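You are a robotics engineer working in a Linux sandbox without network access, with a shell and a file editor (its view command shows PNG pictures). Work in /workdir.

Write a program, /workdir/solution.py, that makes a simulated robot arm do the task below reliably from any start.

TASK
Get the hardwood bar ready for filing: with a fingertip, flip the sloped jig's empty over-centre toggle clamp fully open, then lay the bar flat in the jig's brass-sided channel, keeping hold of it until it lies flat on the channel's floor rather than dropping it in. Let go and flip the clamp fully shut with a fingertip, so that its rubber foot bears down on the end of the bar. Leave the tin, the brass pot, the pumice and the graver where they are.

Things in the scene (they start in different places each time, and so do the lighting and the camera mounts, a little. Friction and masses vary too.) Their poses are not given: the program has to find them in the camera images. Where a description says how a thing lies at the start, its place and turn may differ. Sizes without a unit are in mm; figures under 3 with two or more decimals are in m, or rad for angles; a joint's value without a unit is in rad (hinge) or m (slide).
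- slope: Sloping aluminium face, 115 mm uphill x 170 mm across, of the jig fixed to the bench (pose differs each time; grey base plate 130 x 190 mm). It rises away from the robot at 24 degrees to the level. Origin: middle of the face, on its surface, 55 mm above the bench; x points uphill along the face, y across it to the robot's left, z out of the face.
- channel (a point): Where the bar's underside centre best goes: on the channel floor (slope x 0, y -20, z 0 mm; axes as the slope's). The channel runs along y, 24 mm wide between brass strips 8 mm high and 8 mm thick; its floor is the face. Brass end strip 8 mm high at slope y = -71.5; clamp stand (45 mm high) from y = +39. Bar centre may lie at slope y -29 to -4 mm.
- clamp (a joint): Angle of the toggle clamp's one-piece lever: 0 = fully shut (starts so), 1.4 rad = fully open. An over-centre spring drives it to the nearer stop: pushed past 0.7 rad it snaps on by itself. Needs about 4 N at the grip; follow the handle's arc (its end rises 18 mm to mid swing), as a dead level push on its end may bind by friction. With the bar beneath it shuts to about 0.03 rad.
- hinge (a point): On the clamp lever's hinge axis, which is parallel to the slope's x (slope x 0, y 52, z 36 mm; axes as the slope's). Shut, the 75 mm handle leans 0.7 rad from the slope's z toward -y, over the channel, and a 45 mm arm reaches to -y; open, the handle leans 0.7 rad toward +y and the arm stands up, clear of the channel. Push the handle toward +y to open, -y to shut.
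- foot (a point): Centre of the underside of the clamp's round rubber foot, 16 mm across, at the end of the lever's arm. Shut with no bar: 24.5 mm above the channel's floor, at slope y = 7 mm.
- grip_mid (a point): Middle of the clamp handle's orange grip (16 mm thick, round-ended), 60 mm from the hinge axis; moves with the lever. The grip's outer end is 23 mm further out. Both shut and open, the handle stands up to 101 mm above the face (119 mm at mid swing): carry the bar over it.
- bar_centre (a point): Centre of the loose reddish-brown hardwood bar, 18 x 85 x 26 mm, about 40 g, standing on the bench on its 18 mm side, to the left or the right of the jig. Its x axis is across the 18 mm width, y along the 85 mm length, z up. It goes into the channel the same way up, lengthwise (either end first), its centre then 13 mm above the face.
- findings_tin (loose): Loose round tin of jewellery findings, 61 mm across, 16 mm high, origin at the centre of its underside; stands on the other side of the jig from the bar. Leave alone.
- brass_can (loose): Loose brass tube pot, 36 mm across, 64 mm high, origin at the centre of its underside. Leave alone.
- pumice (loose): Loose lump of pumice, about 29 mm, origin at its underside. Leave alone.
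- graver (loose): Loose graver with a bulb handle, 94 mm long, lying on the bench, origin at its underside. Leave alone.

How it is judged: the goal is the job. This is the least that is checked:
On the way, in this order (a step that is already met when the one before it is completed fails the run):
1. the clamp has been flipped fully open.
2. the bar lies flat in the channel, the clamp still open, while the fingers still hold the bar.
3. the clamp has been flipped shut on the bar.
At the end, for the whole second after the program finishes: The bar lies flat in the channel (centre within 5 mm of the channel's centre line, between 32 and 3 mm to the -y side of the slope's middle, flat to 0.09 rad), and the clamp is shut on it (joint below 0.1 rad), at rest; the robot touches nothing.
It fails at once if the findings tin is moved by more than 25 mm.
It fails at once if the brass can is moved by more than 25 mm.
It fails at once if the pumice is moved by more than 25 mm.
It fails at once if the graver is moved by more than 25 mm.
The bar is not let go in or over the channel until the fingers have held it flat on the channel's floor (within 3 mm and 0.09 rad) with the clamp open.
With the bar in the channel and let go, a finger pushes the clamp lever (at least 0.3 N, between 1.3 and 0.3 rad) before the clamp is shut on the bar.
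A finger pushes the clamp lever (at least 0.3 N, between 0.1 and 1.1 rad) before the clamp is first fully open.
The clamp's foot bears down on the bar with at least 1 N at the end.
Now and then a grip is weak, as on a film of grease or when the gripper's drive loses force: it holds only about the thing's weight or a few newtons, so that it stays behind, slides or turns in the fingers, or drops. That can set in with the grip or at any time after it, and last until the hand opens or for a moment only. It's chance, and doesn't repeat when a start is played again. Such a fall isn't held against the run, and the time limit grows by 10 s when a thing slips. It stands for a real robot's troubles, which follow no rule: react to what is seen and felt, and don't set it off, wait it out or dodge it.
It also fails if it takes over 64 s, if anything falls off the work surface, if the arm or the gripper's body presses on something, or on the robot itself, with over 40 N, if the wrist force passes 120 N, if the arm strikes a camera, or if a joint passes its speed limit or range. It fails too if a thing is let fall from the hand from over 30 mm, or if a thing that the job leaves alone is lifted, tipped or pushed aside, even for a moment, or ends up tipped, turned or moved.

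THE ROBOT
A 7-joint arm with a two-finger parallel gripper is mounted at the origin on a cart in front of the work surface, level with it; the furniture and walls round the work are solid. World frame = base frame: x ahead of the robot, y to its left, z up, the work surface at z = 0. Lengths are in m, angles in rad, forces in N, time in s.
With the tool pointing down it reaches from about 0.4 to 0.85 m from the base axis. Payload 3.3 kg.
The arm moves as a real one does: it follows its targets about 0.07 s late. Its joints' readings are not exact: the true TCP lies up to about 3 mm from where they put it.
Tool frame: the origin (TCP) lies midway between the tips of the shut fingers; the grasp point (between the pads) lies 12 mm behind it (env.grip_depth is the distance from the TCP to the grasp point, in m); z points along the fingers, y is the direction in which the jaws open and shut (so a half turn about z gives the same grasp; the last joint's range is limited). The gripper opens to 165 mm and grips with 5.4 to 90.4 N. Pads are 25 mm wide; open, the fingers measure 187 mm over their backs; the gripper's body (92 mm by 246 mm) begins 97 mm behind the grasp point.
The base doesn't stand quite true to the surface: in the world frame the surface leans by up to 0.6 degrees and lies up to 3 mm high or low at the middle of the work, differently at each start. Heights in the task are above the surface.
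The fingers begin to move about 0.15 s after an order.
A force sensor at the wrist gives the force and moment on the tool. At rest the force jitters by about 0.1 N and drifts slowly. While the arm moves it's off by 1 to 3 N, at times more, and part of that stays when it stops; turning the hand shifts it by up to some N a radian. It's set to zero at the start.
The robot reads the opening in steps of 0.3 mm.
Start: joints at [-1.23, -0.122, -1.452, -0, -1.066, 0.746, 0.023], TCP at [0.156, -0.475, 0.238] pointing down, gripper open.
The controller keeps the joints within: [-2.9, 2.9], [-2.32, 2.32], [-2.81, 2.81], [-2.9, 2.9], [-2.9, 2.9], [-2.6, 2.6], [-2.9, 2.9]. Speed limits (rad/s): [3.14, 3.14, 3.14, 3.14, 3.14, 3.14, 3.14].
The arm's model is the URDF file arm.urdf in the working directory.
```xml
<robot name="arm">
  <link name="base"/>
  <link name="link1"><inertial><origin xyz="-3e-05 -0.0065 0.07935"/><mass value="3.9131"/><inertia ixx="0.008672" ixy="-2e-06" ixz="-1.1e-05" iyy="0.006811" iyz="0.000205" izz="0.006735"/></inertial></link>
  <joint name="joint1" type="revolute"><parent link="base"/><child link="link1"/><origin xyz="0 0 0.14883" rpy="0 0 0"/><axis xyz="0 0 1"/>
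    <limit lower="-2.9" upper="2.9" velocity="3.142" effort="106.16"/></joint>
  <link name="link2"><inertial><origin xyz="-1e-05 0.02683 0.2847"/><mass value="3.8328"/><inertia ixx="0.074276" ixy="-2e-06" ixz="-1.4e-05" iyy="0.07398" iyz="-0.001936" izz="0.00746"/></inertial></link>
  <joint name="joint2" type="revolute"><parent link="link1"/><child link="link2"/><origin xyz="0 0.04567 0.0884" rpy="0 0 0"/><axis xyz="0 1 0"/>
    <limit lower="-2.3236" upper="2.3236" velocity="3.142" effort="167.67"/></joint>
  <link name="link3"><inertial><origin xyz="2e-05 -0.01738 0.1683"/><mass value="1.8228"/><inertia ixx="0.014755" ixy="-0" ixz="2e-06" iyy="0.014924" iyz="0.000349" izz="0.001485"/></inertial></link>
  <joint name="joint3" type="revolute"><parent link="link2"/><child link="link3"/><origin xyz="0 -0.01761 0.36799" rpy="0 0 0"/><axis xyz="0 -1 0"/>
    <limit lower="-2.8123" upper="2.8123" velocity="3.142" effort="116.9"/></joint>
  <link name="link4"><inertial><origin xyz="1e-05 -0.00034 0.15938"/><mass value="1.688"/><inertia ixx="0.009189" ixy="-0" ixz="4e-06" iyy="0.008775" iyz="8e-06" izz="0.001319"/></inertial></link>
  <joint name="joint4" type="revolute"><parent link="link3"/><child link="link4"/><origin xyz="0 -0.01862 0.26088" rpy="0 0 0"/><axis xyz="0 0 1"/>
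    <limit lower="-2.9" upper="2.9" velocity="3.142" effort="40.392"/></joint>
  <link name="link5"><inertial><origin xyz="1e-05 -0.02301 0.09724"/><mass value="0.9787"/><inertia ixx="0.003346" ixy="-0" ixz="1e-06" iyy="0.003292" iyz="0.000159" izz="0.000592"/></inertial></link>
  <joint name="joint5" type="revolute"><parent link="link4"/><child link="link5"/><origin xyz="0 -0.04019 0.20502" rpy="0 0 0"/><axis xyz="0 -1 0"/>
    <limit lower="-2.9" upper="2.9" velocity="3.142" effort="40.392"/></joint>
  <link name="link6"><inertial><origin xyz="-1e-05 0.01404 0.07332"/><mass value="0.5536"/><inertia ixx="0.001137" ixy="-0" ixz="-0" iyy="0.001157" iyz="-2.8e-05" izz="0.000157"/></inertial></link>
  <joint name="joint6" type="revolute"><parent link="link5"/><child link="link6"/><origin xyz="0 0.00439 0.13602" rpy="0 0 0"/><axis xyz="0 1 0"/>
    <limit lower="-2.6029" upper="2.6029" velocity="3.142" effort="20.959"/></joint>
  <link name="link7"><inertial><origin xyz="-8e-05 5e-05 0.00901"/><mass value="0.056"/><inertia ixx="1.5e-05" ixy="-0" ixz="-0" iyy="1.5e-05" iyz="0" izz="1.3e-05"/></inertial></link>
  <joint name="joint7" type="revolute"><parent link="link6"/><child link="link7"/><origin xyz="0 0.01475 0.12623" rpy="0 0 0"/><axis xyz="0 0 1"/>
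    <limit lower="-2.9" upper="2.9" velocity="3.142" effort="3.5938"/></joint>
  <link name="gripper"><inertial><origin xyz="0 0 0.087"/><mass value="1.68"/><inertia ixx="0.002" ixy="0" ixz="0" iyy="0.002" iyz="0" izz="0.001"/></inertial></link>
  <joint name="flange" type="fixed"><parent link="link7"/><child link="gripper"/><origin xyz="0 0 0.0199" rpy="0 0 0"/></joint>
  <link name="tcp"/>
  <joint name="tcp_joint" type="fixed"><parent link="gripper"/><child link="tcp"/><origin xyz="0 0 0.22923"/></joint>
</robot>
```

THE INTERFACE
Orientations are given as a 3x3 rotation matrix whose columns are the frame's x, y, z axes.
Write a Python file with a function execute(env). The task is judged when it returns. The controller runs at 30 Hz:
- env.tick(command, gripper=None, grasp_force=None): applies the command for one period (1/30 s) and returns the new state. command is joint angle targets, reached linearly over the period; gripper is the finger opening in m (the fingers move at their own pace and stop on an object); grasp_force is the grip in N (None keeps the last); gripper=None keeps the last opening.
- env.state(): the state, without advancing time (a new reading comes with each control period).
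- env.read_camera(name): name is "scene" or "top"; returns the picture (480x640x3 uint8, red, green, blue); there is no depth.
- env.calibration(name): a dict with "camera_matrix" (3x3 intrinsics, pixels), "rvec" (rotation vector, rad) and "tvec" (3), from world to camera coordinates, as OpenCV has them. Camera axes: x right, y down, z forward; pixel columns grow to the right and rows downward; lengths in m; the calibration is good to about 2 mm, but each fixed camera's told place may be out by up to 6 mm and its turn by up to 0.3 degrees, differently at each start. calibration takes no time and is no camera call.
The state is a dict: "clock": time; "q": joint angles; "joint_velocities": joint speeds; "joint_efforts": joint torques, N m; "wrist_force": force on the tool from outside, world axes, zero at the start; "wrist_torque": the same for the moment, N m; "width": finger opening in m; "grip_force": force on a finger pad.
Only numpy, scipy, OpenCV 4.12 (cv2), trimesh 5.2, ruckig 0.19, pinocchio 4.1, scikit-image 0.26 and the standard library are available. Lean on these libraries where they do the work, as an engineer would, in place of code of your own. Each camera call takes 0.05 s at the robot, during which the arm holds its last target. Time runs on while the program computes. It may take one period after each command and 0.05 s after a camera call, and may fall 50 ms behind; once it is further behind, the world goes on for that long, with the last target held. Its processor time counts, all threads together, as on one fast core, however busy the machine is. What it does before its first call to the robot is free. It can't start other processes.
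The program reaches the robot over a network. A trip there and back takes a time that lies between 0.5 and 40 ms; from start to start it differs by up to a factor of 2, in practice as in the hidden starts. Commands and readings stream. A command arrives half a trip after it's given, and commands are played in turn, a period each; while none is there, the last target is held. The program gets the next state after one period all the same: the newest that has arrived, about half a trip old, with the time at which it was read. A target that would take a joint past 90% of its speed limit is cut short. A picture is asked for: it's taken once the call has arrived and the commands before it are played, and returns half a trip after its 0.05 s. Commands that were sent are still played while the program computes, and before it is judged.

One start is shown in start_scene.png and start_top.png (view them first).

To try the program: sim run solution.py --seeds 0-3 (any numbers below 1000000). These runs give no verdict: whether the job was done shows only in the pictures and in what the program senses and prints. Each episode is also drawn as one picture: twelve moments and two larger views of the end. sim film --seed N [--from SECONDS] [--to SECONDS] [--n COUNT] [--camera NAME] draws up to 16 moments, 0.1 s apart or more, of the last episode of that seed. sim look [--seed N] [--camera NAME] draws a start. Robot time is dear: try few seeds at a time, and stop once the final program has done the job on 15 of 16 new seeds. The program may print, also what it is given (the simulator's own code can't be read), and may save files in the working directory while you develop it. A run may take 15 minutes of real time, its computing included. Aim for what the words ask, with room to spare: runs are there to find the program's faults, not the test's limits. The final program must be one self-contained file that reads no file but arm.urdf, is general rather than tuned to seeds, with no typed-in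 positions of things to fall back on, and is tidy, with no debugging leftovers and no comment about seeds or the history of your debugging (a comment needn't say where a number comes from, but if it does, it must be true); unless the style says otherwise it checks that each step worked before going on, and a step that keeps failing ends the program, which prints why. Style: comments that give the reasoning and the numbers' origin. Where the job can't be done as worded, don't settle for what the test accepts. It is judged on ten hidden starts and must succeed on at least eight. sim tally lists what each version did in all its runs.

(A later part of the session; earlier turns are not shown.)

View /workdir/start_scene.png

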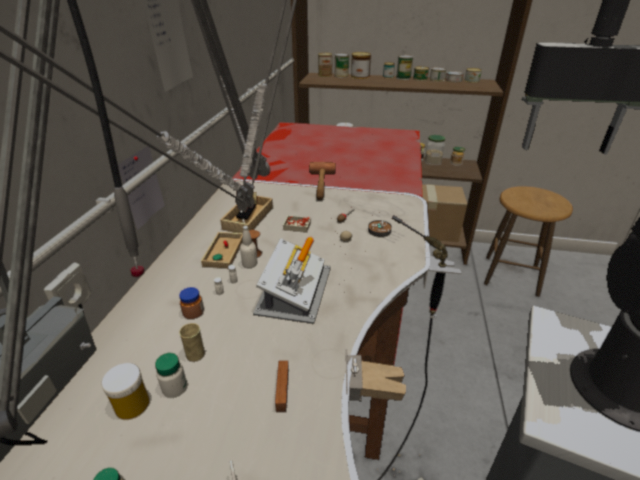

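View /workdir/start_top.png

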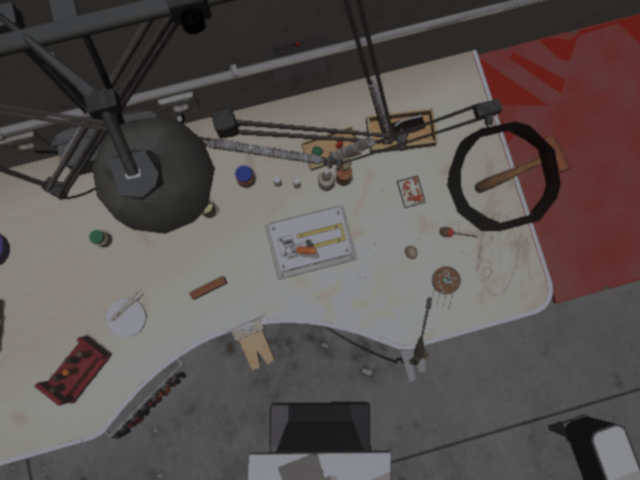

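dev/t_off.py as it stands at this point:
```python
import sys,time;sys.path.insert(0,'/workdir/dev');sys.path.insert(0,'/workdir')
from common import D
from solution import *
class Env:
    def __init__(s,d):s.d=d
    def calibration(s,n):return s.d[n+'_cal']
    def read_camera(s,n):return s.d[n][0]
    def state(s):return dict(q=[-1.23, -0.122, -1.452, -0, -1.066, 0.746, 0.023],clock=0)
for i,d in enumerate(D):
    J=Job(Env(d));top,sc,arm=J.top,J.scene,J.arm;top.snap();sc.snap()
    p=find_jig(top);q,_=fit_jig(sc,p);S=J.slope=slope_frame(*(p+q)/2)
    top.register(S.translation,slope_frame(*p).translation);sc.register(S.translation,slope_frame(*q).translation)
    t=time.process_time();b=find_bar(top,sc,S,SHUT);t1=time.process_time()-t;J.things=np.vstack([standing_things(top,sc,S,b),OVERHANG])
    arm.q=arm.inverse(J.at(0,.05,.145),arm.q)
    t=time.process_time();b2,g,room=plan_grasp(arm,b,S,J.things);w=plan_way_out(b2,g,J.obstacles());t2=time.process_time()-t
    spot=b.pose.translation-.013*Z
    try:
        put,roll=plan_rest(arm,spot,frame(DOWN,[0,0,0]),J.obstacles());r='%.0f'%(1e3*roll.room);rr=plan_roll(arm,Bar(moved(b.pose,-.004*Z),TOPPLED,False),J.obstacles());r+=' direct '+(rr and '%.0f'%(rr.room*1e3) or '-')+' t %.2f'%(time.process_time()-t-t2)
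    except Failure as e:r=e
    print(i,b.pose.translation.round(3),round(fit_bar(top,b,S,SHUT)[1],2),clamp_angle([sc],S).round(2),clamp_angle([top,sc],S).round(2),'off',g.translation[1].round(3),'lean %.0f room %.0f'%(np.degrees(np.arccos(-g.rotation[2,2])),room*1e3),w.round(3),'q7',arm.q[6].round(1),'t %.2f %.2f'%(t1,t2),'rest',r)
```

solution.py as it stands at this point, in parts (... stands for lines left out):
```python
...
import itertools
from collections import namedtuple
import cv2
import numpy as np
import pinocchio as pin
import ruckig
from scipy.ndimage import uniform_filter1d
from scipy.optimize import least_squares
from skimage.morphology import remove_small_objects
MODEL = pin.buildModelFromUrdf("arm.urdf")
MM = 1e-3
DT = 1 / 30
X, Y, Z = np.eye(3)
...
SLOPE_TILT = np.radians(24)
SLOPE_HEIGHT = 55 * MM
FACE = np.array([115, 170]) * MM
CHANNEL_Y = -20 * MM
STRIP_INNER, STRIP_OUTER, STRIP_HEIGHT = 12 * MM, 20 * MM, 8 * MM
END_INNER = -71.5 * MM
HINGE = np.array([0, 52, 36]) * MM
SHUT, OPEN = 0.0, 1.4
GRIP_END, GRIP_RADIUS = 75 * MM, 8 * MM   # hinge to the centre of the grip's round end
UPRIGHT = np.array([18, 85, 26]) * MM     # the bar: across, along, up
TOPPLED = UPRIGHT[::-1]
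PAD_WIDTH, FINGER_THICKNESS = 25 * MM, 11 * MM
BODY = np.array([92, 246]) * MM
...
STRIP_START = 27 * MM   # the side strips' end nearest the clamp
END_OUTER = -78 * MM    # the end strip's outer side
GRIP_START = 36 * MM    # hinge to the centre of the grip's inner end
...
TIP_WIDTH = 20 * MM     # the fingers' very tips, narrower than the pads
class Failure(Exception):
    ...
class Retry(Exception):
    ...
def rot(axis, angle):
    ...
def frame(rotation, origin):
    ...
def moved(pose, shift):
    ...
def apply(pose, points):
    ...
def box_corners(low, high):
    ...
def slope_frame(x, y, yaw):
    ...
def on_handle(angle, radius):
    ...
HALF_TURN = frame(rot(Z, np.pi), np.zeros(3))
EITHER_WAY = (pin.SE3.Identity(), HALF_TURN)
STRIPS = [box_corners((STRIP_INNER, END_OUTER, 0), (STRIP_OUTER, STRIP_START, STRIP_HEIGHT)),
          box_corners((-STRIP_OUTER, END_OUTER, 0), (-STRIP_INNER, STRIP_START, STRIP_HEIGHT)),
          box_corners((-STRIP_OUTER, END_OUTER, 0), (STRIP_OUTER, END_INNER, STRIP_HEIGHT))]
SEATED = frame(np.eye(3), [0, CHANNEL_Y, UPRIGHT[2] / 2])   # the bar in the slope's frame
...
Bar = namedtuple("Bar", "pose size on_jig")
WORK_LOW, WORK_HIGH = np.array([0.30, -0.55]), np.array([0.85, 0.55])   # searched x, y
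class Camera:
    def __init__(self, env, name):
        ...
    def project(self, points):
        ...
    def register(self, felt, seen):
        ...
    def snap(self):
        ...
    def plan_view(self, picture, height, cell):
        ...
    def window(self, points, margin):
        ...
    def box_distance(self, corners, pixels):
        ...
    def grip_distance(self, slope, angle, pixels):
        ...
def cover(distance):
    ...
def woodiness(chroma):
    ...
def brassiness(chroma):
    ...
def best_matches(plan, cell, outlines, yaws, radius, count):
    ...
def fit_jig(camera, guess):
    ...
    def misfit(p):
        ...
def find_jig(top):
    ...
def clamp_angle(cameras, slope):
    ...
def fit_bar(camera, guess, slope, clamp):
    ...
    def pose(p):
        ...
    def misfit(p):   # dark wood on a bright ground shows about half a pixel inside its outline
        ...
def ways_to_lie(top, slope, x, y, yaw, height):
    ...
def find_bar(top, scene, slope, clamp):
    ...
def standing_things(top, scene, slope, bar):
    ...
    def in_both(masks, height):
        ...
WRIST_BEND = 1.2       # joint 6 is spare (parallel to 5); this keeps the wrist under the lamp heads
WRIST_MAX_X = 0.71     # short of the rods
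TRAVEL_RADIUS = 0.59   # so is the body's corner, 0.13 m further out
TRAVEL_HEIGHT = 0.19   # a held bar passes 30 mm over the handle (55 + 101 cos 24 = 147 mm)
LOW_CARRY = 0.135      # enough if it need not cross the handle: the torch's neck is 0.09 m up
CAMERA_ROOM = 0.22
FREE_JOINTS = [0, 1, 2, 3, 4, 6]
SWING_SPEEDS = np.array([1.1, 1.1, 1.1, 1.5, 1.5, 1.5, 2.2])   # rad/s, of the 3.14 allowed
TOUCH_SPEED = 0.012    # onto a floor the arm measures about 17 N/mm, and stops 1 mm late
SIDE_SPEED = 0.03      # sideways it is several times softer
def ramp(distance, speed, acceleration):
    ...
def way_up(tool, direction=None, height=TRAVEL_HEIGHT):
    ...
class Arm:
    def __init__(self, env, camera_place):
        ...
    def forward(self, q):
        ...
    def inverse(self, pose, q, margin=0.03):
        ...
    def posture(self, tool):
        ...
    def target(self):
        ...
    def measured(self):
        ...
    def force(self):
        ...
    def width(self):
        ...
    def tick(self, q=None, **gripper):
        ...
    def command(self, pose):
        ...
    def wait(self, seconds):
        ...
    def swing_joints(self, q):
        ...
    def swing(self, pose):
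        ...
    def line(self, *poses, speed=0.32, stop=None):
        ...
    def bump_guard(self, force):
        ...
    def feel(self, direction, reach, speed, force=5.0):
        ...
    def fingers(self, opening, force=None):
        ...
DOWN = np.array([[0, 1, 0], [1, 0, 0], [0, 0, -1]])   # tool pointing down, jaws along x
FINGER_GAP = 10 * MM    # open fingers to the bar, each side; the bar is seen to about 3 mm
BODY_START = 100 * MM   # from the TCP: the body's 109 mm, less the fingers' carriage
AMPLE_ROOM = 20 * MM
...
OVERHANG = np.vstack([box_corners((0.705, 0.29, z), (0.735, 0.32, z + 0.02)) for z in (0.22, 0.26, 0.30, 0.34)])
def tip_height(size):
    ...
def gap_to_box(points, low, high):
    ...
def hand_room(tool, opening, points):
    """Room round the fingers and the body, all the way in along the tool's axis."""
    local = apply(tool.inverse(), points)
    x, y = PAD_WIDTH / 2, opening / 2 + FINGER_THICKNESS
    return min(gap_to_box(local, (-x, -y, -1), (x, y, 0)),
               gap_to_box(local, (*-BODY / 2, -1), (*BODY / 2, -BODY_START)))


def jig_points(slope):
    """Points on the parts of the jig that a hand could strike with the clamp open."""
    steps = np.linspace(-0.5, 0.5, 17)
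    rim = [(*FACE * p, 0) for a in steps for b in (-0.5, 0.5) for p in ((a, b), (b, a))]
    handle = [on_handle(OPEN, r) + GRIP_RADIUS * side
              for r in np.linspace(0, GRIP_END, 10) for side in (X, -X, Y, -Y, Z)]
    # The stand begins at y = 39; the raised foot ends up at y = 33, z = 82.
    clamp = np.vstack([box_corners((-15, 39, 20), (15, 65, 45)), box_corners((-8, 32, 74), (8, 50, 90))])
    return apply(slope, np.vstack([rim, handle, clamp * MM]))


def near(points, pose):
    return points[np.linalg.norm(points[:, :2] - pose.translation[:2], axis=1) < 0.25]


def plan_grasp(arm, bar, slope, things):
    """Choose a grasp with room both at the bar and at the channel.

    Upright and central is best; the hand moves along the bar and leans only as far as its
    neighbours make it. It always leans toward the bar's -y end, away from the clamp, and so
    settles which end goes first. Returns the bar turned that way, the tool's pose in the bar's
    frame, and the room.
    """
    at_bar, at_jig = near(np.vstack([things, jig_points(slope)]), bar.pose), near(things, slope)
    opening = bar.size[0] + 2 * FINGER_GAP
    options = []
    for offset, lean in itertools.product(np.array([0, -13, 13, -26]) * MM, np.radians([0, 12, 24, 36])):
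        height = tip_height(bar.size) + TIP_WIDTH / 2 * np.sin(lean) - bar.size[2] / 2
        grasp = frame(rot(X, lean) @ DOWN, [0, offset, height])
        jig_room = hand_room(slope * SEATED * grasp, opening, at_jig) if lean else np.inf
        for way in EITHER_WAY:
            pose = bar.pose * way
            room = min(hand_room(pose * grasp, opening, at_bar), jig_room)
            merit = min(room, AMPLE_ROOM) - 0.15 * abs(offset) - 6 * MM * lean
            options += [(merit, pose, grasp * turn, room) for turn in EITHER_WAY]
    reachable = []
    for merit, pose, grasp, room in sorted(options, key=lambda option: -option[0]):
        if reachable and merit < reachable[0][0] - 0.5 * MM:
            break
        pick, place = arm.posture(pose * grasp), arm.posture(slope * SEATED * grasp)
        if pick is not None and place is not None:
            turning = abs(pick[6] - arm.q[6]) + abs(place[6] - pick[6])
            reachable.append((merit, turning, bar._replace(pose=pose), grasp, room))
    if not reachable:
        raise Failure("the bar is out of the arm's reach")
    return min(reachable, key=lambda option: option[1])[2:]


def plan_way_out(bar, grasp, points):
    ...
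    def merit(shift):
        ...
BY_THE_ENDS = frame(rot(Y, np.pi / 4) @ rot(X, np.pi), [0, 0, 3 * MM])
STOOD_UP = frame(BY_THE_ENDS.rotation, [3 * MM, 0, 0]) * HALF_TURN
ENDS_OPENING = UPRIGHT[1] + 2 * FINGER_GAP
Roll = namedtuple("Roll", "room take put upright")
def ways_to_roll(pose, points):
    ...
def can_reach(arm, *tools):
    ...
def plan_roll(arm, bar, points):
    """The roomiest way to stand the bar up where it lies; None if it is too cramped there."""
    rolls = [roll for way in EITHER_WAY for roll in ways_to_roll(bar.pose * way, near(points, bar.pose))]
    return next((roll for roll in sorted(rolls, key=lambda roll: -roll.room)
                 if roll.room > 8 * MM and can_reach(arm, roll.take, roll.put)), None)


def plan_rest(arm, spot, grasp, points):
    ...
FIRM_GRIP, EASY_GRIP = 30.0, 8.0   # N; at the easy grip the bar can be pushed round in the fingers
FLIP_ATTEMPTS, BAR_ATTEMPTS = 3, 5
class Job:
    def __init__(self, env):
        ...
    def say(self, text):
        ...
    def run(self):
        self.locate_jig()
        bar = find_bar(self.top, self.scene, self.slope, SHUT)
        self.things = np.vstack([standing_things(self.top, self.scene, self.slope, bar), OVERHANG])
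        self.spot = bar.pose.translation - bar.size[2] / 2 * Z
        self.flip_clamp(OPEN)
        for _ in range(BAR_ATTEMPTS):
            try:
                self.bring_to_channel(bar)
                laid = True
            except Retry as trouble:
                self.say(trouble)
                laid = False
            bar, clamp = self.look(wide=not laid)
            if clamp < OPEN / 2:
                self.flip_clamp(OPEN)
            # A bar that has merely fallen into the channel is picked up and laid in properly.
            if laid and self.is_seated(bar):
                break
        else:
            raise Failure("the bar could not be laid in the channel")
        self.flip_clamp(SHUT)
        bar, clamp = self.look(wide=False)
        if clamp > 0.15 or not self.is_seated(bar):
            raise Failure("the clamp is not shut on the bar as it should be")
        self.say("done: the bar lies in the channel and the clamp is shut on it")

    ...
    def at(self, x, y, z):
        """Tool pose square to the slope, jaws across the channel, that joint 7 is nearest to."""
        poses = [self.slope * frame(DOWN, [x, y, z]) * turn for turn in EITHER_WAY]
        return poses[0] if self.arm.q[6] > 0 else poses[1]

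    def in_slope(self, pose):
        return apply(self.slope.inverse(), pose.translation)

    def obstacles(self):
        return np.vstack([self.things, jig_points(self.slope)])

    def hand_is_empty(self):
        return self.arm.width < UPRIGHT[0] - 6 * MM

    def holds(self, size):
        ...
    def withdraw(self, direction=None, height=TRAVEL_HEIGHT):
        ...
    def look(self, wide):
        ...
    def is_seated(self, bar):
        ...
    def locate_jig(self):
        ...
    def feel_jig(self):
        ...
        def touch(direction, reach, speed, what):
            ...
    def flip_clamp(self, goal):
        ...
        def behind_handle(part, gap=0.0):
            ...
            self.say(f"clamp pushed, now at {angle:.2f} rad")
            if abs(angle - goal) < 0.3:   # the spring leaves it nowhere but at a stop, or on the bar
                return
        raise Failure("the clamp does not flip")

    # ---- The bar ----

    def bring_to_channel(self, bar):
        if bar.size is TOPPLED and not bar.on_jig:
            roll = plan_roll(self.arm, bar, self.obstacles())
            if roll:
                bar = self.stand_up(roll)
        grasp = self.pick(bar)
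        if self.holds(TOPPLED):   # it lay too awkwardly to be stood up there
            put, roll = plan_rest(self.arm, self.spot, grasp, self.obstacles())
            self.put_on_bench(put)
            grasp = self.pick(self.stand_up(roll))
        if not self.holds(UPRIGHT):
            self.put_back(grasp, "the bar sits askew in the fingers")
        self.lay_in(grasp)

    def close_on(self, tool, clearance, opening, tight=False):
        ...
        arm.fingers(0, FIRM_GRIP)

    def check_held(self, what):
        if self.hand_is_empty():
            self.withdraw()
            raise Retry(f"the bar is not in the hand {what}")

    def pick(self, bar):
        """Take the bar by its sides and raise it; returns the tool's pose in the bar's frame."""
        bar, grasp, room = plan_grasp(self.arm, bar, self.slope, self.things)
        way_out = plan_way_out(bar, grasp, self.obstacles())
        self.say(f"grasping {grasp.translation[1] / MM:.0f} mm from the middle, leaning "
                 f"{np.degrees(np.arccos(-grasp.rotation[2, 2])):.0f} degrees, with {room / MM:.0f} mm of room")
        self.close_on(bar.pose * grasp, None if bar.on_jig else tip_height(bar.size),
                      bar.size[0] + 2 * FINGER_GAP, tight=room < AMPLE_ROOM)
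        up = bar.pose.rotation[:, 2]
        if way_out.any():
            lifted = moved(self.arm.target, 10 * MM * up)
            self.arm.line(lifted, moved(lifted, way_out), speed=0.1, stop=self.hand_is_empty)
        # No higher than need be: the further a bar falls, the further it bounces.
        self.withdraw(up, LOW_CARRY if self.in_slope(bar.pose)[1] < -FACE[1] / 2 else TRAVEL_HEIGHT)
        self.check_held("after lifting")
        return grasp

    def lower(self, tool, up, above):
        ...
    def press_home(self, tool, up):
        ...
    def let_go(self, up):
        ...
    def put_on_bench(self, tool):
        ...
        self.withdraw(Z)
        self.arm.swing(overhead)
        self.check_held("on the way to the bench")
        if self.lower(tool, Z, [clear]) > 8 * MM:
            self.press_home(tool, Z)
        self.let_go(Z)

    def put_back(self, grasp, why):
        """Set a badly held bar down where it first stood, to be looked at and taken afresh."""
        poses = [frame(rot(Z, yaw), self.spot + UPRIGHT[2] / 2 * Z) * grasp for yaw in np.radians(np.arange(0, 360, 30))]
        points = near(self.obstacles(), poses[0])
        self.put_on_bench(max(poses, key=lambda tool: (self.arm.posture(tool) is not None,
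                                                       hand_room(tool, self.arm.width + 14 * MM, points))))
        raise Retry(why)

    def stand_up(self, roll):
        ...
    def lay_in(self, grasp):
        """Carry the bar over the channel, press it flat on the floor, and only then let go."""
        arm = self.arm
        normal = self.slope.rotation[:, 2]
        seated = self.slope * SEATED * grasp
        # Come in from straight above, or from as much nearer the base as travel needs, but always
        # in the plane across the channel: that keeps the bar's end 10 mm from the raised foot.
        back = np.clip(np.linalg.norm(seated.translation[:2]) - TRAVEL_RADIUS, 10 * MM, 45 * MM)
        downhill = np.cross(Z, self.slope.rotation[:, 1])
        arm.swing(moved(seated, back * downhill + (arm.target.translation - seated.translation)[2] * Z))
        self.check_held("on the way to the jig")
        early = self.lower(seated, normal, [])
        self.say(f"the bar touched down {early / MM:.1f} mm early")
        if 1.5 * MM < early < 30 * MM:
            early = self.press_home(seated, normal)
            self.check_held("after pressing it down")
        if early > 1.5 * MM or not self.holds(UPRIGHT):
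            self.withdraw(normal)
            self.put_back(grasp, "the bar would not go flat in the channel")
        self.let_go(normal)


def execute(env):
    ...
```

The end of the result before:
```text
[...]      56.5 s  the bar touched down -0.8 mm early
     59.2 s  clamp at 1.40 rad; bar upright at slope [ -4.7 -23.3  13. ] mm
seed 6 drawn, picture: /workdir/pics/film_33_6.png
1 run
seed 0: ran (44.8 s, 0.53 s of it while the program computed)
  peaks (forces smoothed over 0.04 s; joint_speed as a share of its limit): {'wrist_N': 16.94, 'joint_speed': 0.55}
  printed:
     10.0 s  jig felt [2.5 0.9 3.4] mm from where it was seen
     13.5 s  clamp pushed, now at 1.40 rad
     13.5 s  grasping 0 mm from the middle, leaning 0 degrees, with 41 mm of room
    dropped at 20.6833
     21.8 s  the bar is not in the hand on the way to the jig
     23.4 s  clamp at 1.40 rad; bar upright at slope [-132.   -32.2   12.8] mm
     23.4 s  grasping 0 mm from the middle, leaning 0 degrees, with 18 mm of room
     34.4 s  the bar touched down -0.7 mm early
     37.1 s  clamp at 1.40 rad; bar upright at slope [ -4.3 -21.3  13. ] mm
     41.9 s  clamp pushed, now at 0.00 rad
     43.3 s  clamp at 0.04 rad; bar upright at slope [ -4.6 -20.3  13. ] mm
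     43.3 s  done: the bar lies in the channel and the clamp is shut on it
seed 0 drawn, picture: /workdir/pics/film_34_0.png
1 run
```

```bash
cd /workdir; cat > dev/t_dbg.py <<'E'
src=open('dev/t_off.py').read().split("    t=time.process_time();b2")[0]
src+='''
    def why(tool):
        q=arm.q;o=[]
        for pose in (*way_up(tool)[::-1], tool):
            q2=arm.inverse(pose,q,margin=-9)
            if q2 is None:return 'noIK'
            q=q2;w=np.array([arm.data.oMi[j].translation for j in (4,5,6,7)])
            bad=np.nonzero(abs(q)>MODEL.upperPositionLimit-.15)[0]
            if len(bad):o.append('j%d=%.1f'%(bad[0]+1,q[bad[0]]))
            if w[:,0].max()>WRIST_MAX_X:o.append('x')
            if np.linalg.norm(w-arm.camera_place,axis=1).min()<CAMERA_ROOM:o.append('cam')
        return ','.join(o) or 'ok'
    P=near(J.obstacles(),b.pose)
    R=[r for way in EITHER_WAY for r in ways_to_roll(moved(b.pose,-.004*Z)*way,P)]
    print(i,[(round(r.room*1e3),why(r.take),why(r.put)) for r in R[:4]])
    if i in(18,9):
        for way in EITHER_WAY:
          for off in(0,-.013,-.026):
            for lean in np.radians([0,12,24,36]):
                g=frame(rot(X,lean)@DOWN,[0,off,-.001+.01*np.sin(lean)]);T=b.pose*way*g
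                print('   ',off,round(np.degrees(lean)),(-T.rotation[:2,2]).round(1),[round(1e3*hand_room(T,.038,p)) for p in(J.things[:-32],OVERHANG,jig_points(S))],round(1e3*hand_room(S*SEATED*g,.038,near(J.things,S))),why(T),why(T*HALF_TURN),why(S*SEATED*g))
'''
exec(src)
E
python dev/t_dbg.py
```

```text
0 [(5, 'ok', 'ok'), (5, 'ok', 'ok'), (6, 'ok', 'ok'), (6, 'ok', 'ok')]
1 [(6, 'ok', 'ok'), (6, 'ok', 'ok'), (4, 'ok', 'ok'), (4, 'ok', 'ok')]
2 [(-12, 'ok', 'ok'), (-12, 'ok', 'ok'), (-13, 'ok', 'ok'), (-13, 'ok', 'ok')]
3 [(7, 'ok', 'ok'), (7, 'ok', 'ok'), (-1, 'ok', 'ok'), (-1, 'ok', 'ok')]
4 [(20, 'ok', 'ok'), (20, 'ok', 'ok'), (17, 'ok', 'ok'), (17, 'ok', 'ok')]
5 [(-10, 'ok', 'ok'), (-10, 'ok', 'ok'), (-11, 'ok', 'ok'), (-11, 'ok', 'ok')]
6 [(12, 'cam,cam', 'cam,cam'), (12, 'cam,cam', 'cam,cam'), (11, 'cam,cam', 'ok'), (11, 'cam,cam', 'ok')]
7 [(-11, 'ok', 'ok'), (-11, 'ok', 'ok'), (-12, 'ok', 'ok'), (-12, 'ok', 'ok')]
8 [(-38, 'ok', 'ok'), (-38, 'ok', 'ok'), (-39, 'ok', 'x,x'), (-39, 'ok', 'x,x')]
9 [(-45, 'ok', 'ok'), (-45, 'ok', 'ok'), (-46, 'ok', 'ok'), (-46, 'ok', 'ok')]
    0 0 [-0. -0.] [20, -8, 7] 44 ok ok ok
    0 12 [ 0.1 -0.2] [6, -28, 8] 62 ok ok ok
    0 24 [ 0.3 -0.3] [0, -6, 11] 81 x,x x,x ok
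    0 36 [ 0.4 -0.4] [-5, 25, -4] 97 x,x,x x,x,x ok
    -0.013 0 [-0. -0.] [16, -20, 7] 50 ok ok ok
    -0.013 12 [ 0.1 -0.2] [9, -28, 10] 71 ok ok ok
    -0.013 24 [ 0.3 -0.3] [5, -5, 10] 91 x,x x,x ok
    -0.013 36 [ 0.4 -0.4] [2, 35, -3] 106 x,x,x x,x,x ok
    -0.026 0 [-0. -0.] [16, -28, 8] 58 ok ok ok
    -0.026 12 [ 0.1 -0.2] [12, -16, 12] 81 ok ok ok
    -0.026 24 [ 0.3 -0.3] [11, 7, 11] 102 x,x x,x ok
    -0.026 36 [ 0.4 -0.4] [10, 46, 3] 116 x,x,x x,x,x ok
    0 0 [-0.  0.] [20, -8, 7] 44 ok ok ok
    0 12 [-0.1  0.2] [42, 13, 7] 62 ok ok ok
    0 24 [-0.3  0.3] [64, 52, 7] 81 ok ok ok
    0 36 [-0.4  0.4] [65, 87, 9] 97 ok ok ok
    -0.013 0 [-0.  0.] [29, -8, 7] 50 ok ok ok
    -0.013 12 [-0.1  0.2] [53, 26, 7] 71 ok ok ok
    -0.013 24 [-0.3  0.3] [75, 64, 7] 91 ok ok ok
    -0.013 36 [-0.4  0.4] [73, 97, 11] 106 ok ok ok
    -0.026 0 [-0.  0.] [41, -3, 7] 58 ok ok ok
    -0.026 12 [-0.1  0.2] [64, 39, 7] 81 ok ok ok
    -0.026 24 [-0.3  0.3] [80, 76, 9] 102 ok ok ok
    -0.026 36 [-0.4  0.4] [67, 108, 20] 116 cam cam ok
10 [(-3, 'ok', 'ok'), (-3, 'ok', 'ok'), (-4, 'ok', 'ok'), (-4, 'ok', 'ok')]
11 [(-10, 'ok', 'ok'), (-10, 'ok', 'ok'), (-11, 'ok', 'j3=-2.8,j2=-2.2,j2=-2.5'), (-11, 'ok', 'j3=-2.8,j2=-2.2,j2=-2.5')]
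12 [(-10, 'ok', 'ok'), (-10, 'ok', 'ok'), (-11, 'ok', 'ok'), (-11, 'ok', 'ok')]
13 [(-27, 'j3=-2.7', 'j3=-2.7'), (-27, 'j3=-2.7', 'j3=-2.7'), (-28, 'j3=-2.7', 'ok'), (-28, 'j3=-2.7', 'ok')]
14 [(20, 'cam,cam', 'cam,cam'), (20, 'cam,cam', 'cam,cam'), (19, 'cam,cam', 'ok'), (19, 'cam,cam', 'ok')]
15 [(-2, 'j3=-2.8,j3=-2.9,j3=-2.7', 'j3=-2.8,j3=-2.9,j3=-2.7'), (-2, 'j3=-2.8,j3=-2.9,j3=-2.7', 'j3=-2.8,j3=-2.9,j3=-2.7'), (-7, 'j3=-2.8,j3=-2.9,j3=-2.7', 'j3=-2.8'), (-7, 'j3=-2.8,j3=-2.9,j3=-2.7', 'j3=-2.8')]
16 [(-6, 'ok', 'ok'), (-6, 'ok', 'ok'), (-24, 'ok', 'ok'), (-24, 'ok', 'ok')]
17 [(-4, 'ok', 'ok'), (-4, 'ok', 'ok'), (-5, 'ok', 'ok'), (-5, 'ok', 'ok')]
18 [(20, 'cam,cam', 'cam,cam'), (20, 'cam,cam', 'cam,cam'), (18, 'cam,cam', 'ok'), (18, 'cam,cam', 'ok')]
    0 0 [ 0. -0.] [16, 49, -30] 64 ok ok ok
    0 12 [0.1 0.2] [17, -25, -8] 64 ok j7=2.8,j7=2.8,j7=2.8 ok
    0 24 [0.3 0.3] [22, -45, 16] 64 x j7=2.8,j7=2.8,x,j7=2.8 ok
    0 36 [0.4 0.4] [30, -23, 37] 56 noIK noIK ok
    -0.013 0 [ 0. -0.] [16, 36, -21] 64 ok j7=2.8,j7=2.8,j7=2.8 ok
    -0.013 12 [0.1 0.2] [20, -27, 5] 65 ok j7=2.8,j7=2.8,j7=2.8 ok
    -0.013 24 [0.3 0.3] [27, -43, 27] 59 x j7=2.8,j7=2.8,x,j7=2.8 ok
    -0.013 36 [0.4 0.4] [36, -23, 49] 56 noIK noIK ok
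    -0.026 0 [ 0. -0.] [16, 23, -8] 64 ok j7=2.8,j7=2.8,j7=2.8 ok
    -0.026 12 [0.1 0.2] [23, -28, 18] 63 ok j7=2.8,j7=2.8,j7=2.8 ok
    -0.026 24 [0.3 0.3] [33, -45, 39] 56 x j7=2.8,j7=2.8,x,j7=2.8 ok
    -0.026 36 [0.4 0.4] [36, -18, 61] 56 noIK noIK ok
    0 0 [-0. -0.] [16, 49, -30] 64 ok ok ok
    0 12 [-0.1 -0.2] [19, 90, -35] 64 ok ok ok
    0 24 [-0.3 -0.3] [26, 124, -33] 64 ok ok ok
    0 36 [-0.4 -0.4] [35, 150, -31] 56 ok ok ok
    -0.013 0 [-0. -0.] [16, 62, -36] 64 ok ok ok
    -0.013 12 [-0.1 -0.2] [22, 103, -27] 65 ok ok ok
    -0.013 24 [-0.3 -0.3] [31, 136, -29] 59 ok ok ok
    -0.013 36 [-0.4 -0.4] [43, 161, -25] 56 ok ok ok
    -0.026 0 [-0. -0.] [16, 75, -36] 64 ok ok ok
    -0.026 12 [-0.1 -0.2] [25, 116, -26] 63 ok ok ok
    -0.026 24 [-0.3 -0.3] [37, 148, -25] 56 ok ok ok
    -0.026 36 [-0.4 -0.4] [54, 171, -23] 56 ok ok ok
19 [(20, 'cam,cam', 'cam,cam'), (20, 'cam,cam', 'cam,cam'), (19, 'cam,cam', 'ok'), (19, 'cam,cam', 'ok')]
```

```bash
cd /workdir; python - <<'E'
s=open('solution.py').read()
def R(a,b):
    global s
    assert s.count(a)>=1,a
    s=s.replace(a,b)
R('''def jig_points(slope):
    """Points on the parts of the jig that a hand could strike with the clamp open."""''','''def jig_points(slope, clamp):
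    """Points on the parts of the jig that a hand could strike."""''')
R("handle = [on_handle(OPEN, r) + GRIP","handle = [on_handle(clamp, r) + GRIP")
R("""    clamp = np.vstack([box_corners((-15""","""    stand = np.vstack([box_corners((-15""")
R("handle, clamp * MM]","handle, stand * MM]")
R("def plan_grasp(arm, bar, slope, things):","def plan_grasp(arm, bar, slope, clamp, things):")
R("np.vstack([things, jig_points(slope)]), bar.pose), near(things, slope)","np.vstack([things, jig_points(slope, clamp)]), bar.pose), near(things, slope)")
R("roll.room > 8 * MM","roll.room > 4 * MM")
R("""    def obstacles(self):
        return np.vstack([self.things, jig_points(self.slope)])""","""    def obstacles(self, clamp=OPEN):
        return np.vstack([self.things, jig_points(self.slope, clamp)])""")
R("def pick(self, bar):","def pick(self, bar, clamp=OPEN):")
R("plan_grasp(self.arm, bar, self.slope, self.things)","plan_grasp(self.arm, bar, self.slope, clamp, self.things)")
R("plan_way_out(bar, grasp, self.obstacles())","plan_way_out(bar, grasp, self.obstacles(clamp))")
R("""        self.flip_clamp(OPEN)
        for _ in""","""        bar = self.make_room(bar)
        self.flip_clamp(OPEN)
        for _ in""")
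R('''    def bring_to_channel(self, bar):''','''    def make_room(self, bar):
        """The open handle juts out beside the jig, higher than the hand's body at the bench. If
        it would bar every grasp, turn the bar out of its way while the clamp is still shut."""
        room = plan_grasp(self.arm, bar, self.slope, OPEN, self.things)[2]
        if room > 5 * MM or plan_grasp(self.arm, bar, self.slope, SHUT, self.things)[2] < room + 5 * MM:
            return bar
        self.say("turning the bar out of the handle's way")
        self.withdraw()
        try:
            self.put_back(self.pick(bar, SHUT))
        except Retry as trouble:
            self.say(trouble)
        return self.look(wide=True)[0]

    def bring_to_channel(self, bar):''')
R('''            self.put_back(grasp, "the bar sits askew in the fingers")
''','''            self.put_back(grasp)
            raise Retry("the bar sat askew in the fingers")
''')
R('''            self.put_back(grasp, "the bar would not go flat in the channel")
''','''            self.put_back(grasp)
            raise Retry("the bar would not go flat in the channel")
''')
R('''    def put_back(self, grasp, why):
        """Set a badly held bar down where it first stood, to be looked at and taken afresh."""''','''    def put_back(self, grasp):
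        """Set the bar down where it first stood, turned so that the hand has the most room."""''')
R("""        points = near(self.obstacles(), poses[0])
        self.put_on_bench(max(poses, key=lambda tool: (self.arm.posture(tool) is not None,
                                                       hand_room(tool, self.arm.width + 14 * MM, points))))
        raise Retry(why)
""","""        points = near(np.vstack([self.obstacles(OPEN), jig_points(self.slope, SHUT)]), poses[0])
        opening = self.arm.width + 2 * FINGER_GAP
        self.put_on_bench(max(poses, key=lambda tool: (can_reach(self.arm, tool), hand_room(tool, opening, points))))
""")
open('solution.py','w').write(s)
E
sed -i 's/plan_grasp(arm,b,S,J.things)/plan_grasp(arm,b,S,OPEN,J.things)/' dev/t_off.py
sim run solution.py --seeds 18
cat > dev/askew.py <<'E'

_close=Job.close_on
def close_on(self,tool,clearance,opening,tight=False):
    if not getattr(self,'once',0):
        self.once=1;tool=frame(tool.rotation@rot(Y,PITCH),tool.translation);clearance+=UP
    _close(self,tool,clearance,opening,tight)
Job.close_on=close_on
E
(cat solution.py dev/askew.py; echo "PITCH=0.3;UP=0.0") > dev/a1.py; sim run dev/a1.py --seeds 12
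(cat solution.py dev/askew.py; echo "PITCH=0.0;UP=0.008") > dev/a2.py; sim run dev/a2.py --seeds 14
```

```text
seed 18: ran (53.53 s, 0.58 s of it while the program computed)
  peaks (forces smoothed over 0.04 s; joint_speed as a share of its limit): {'wrist_N': 14.85, 'joint_speed': 0.71}
  printed:
      9.9 s  jig felt [ 3.1 -4.2  3.8] mm from where it was seen
      9.9 s  turning the bar out of the handle's way
     11.0 s  grasping -26 mm from the middle, leaning 0 degrees, with 17 mm of room
     27.2 s  clamp at 0.00 rad; bar upright at slope [-101.4  147.9   -0.8] mm
     32.6 s  clamp pushed, now at 1.40 rad
     32.6 s  grasping 0 mm from the middle, leaning 12 degrees, with 38 mm of room
     43.0 s  the bar touched down -1.3 mm early
     45.7 s  clamp at 1.40 rad; bar upright at slope [ -4.  -21.6  13. ] mm
     50.6 s  clamp pushed, now at 0.00 rad
     52.0 s  clamp at 0.04 rad; bar upright at slope [ -4.3 -21.5  13. ] mm
     52.0 s  done: the bar lies in the channel and the clamp is shut on it
seed 18 drawn, picture: /workdir/pics/film_35_18.png
1 run
seed 12: ran (33.98 s, 0.26 s of it while the program computed)
  peaks (forces smoothed over 0.04 s; joint_speed as a share of its limit): {'wrist_N': 19.67, 'joint_speed': 0.66}
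  printed:
      9.7 s  jig felt [ 2.6 -3.4  2.3] mm from where it was seen
     13.2 s  clamp pushed, now at 1.40 rad
     13.2 s  grasping 0 mm from the middle, leaning 0 degrees, with 38 mm of room
     22.0 s  the bar touched down 12.8 mm early
     26.3 s  clamp at 1.40 rad; bar upright at slope [ -3.8 -22.4  13. ] mm
     31.2 s  clamp pushed, now at 0.00 rad
     32.6 s  clamp at 0.04 rad; bar upright at slope [ -4.  -20.6  13. ] mm
     32.6 s  done: the bar lies in the channel and the clamp is shut on it
seed 12 drawn, picture: /workdir/pics/film_36_12.png
1 run
seed 14: stopped at 23.15 s: the arm or the gripper's body pressed on something with over 40 N (gripper body/arm wrist3 on tube_lamp_c15) (23.15 s, 0.45 s of it while the program computed)
  peaks (forces smoothed over 0.04 s; joint_speed as a share of its limit): {'wrist_N': 41.44, 'joint_speed': 0.64}
  printed:
      9.6 s  jig felt [ 1.5 -8.8  0.8] mm from where it was seen
     13.1 s  clamp pushed, now at 1.40 rad
     13.1 s  grasping 0 mm from the middle, leaning 24 degrees, with 33 mm of room
     17.6 s  the hand met something on its way to the bar
     19.7 s  clamp at 1.40 rad; bar upright at slope [ 81.  329.1 -82.1] mm
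     19.7 s  grasping -26 mm from the middle, leaning 12 degrees, with 19 mm of room
seed 14 drawn, picture: /workdir/pics/film_37_14.png
1 run
```

View /workdir/pics/film_37_14.png

```bash
cd /workdir; sim film --seed 14 --from 14.5 --to 23.1 --n 16; sim film --seed 14 --from 14.5 --to 23.1 --n 8 --camera top; python -m py_compile solution.py && wc -l solution.py
```

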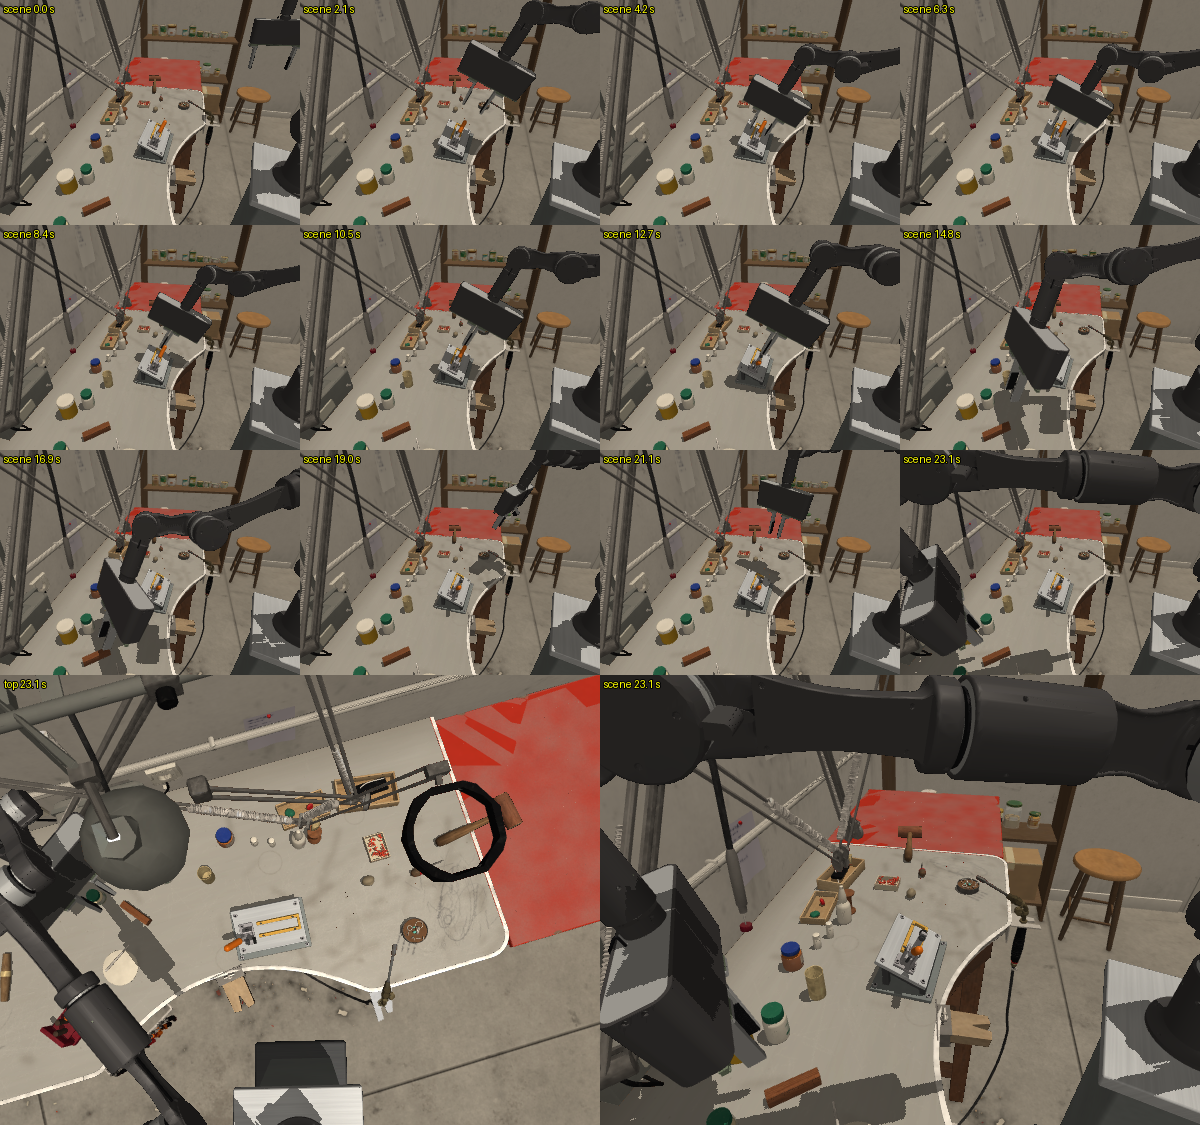

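```text
picture: /workdir/pics/part_1_14.png
picture: /workdir/pics/part_2_14.png
1029 solution.py
```

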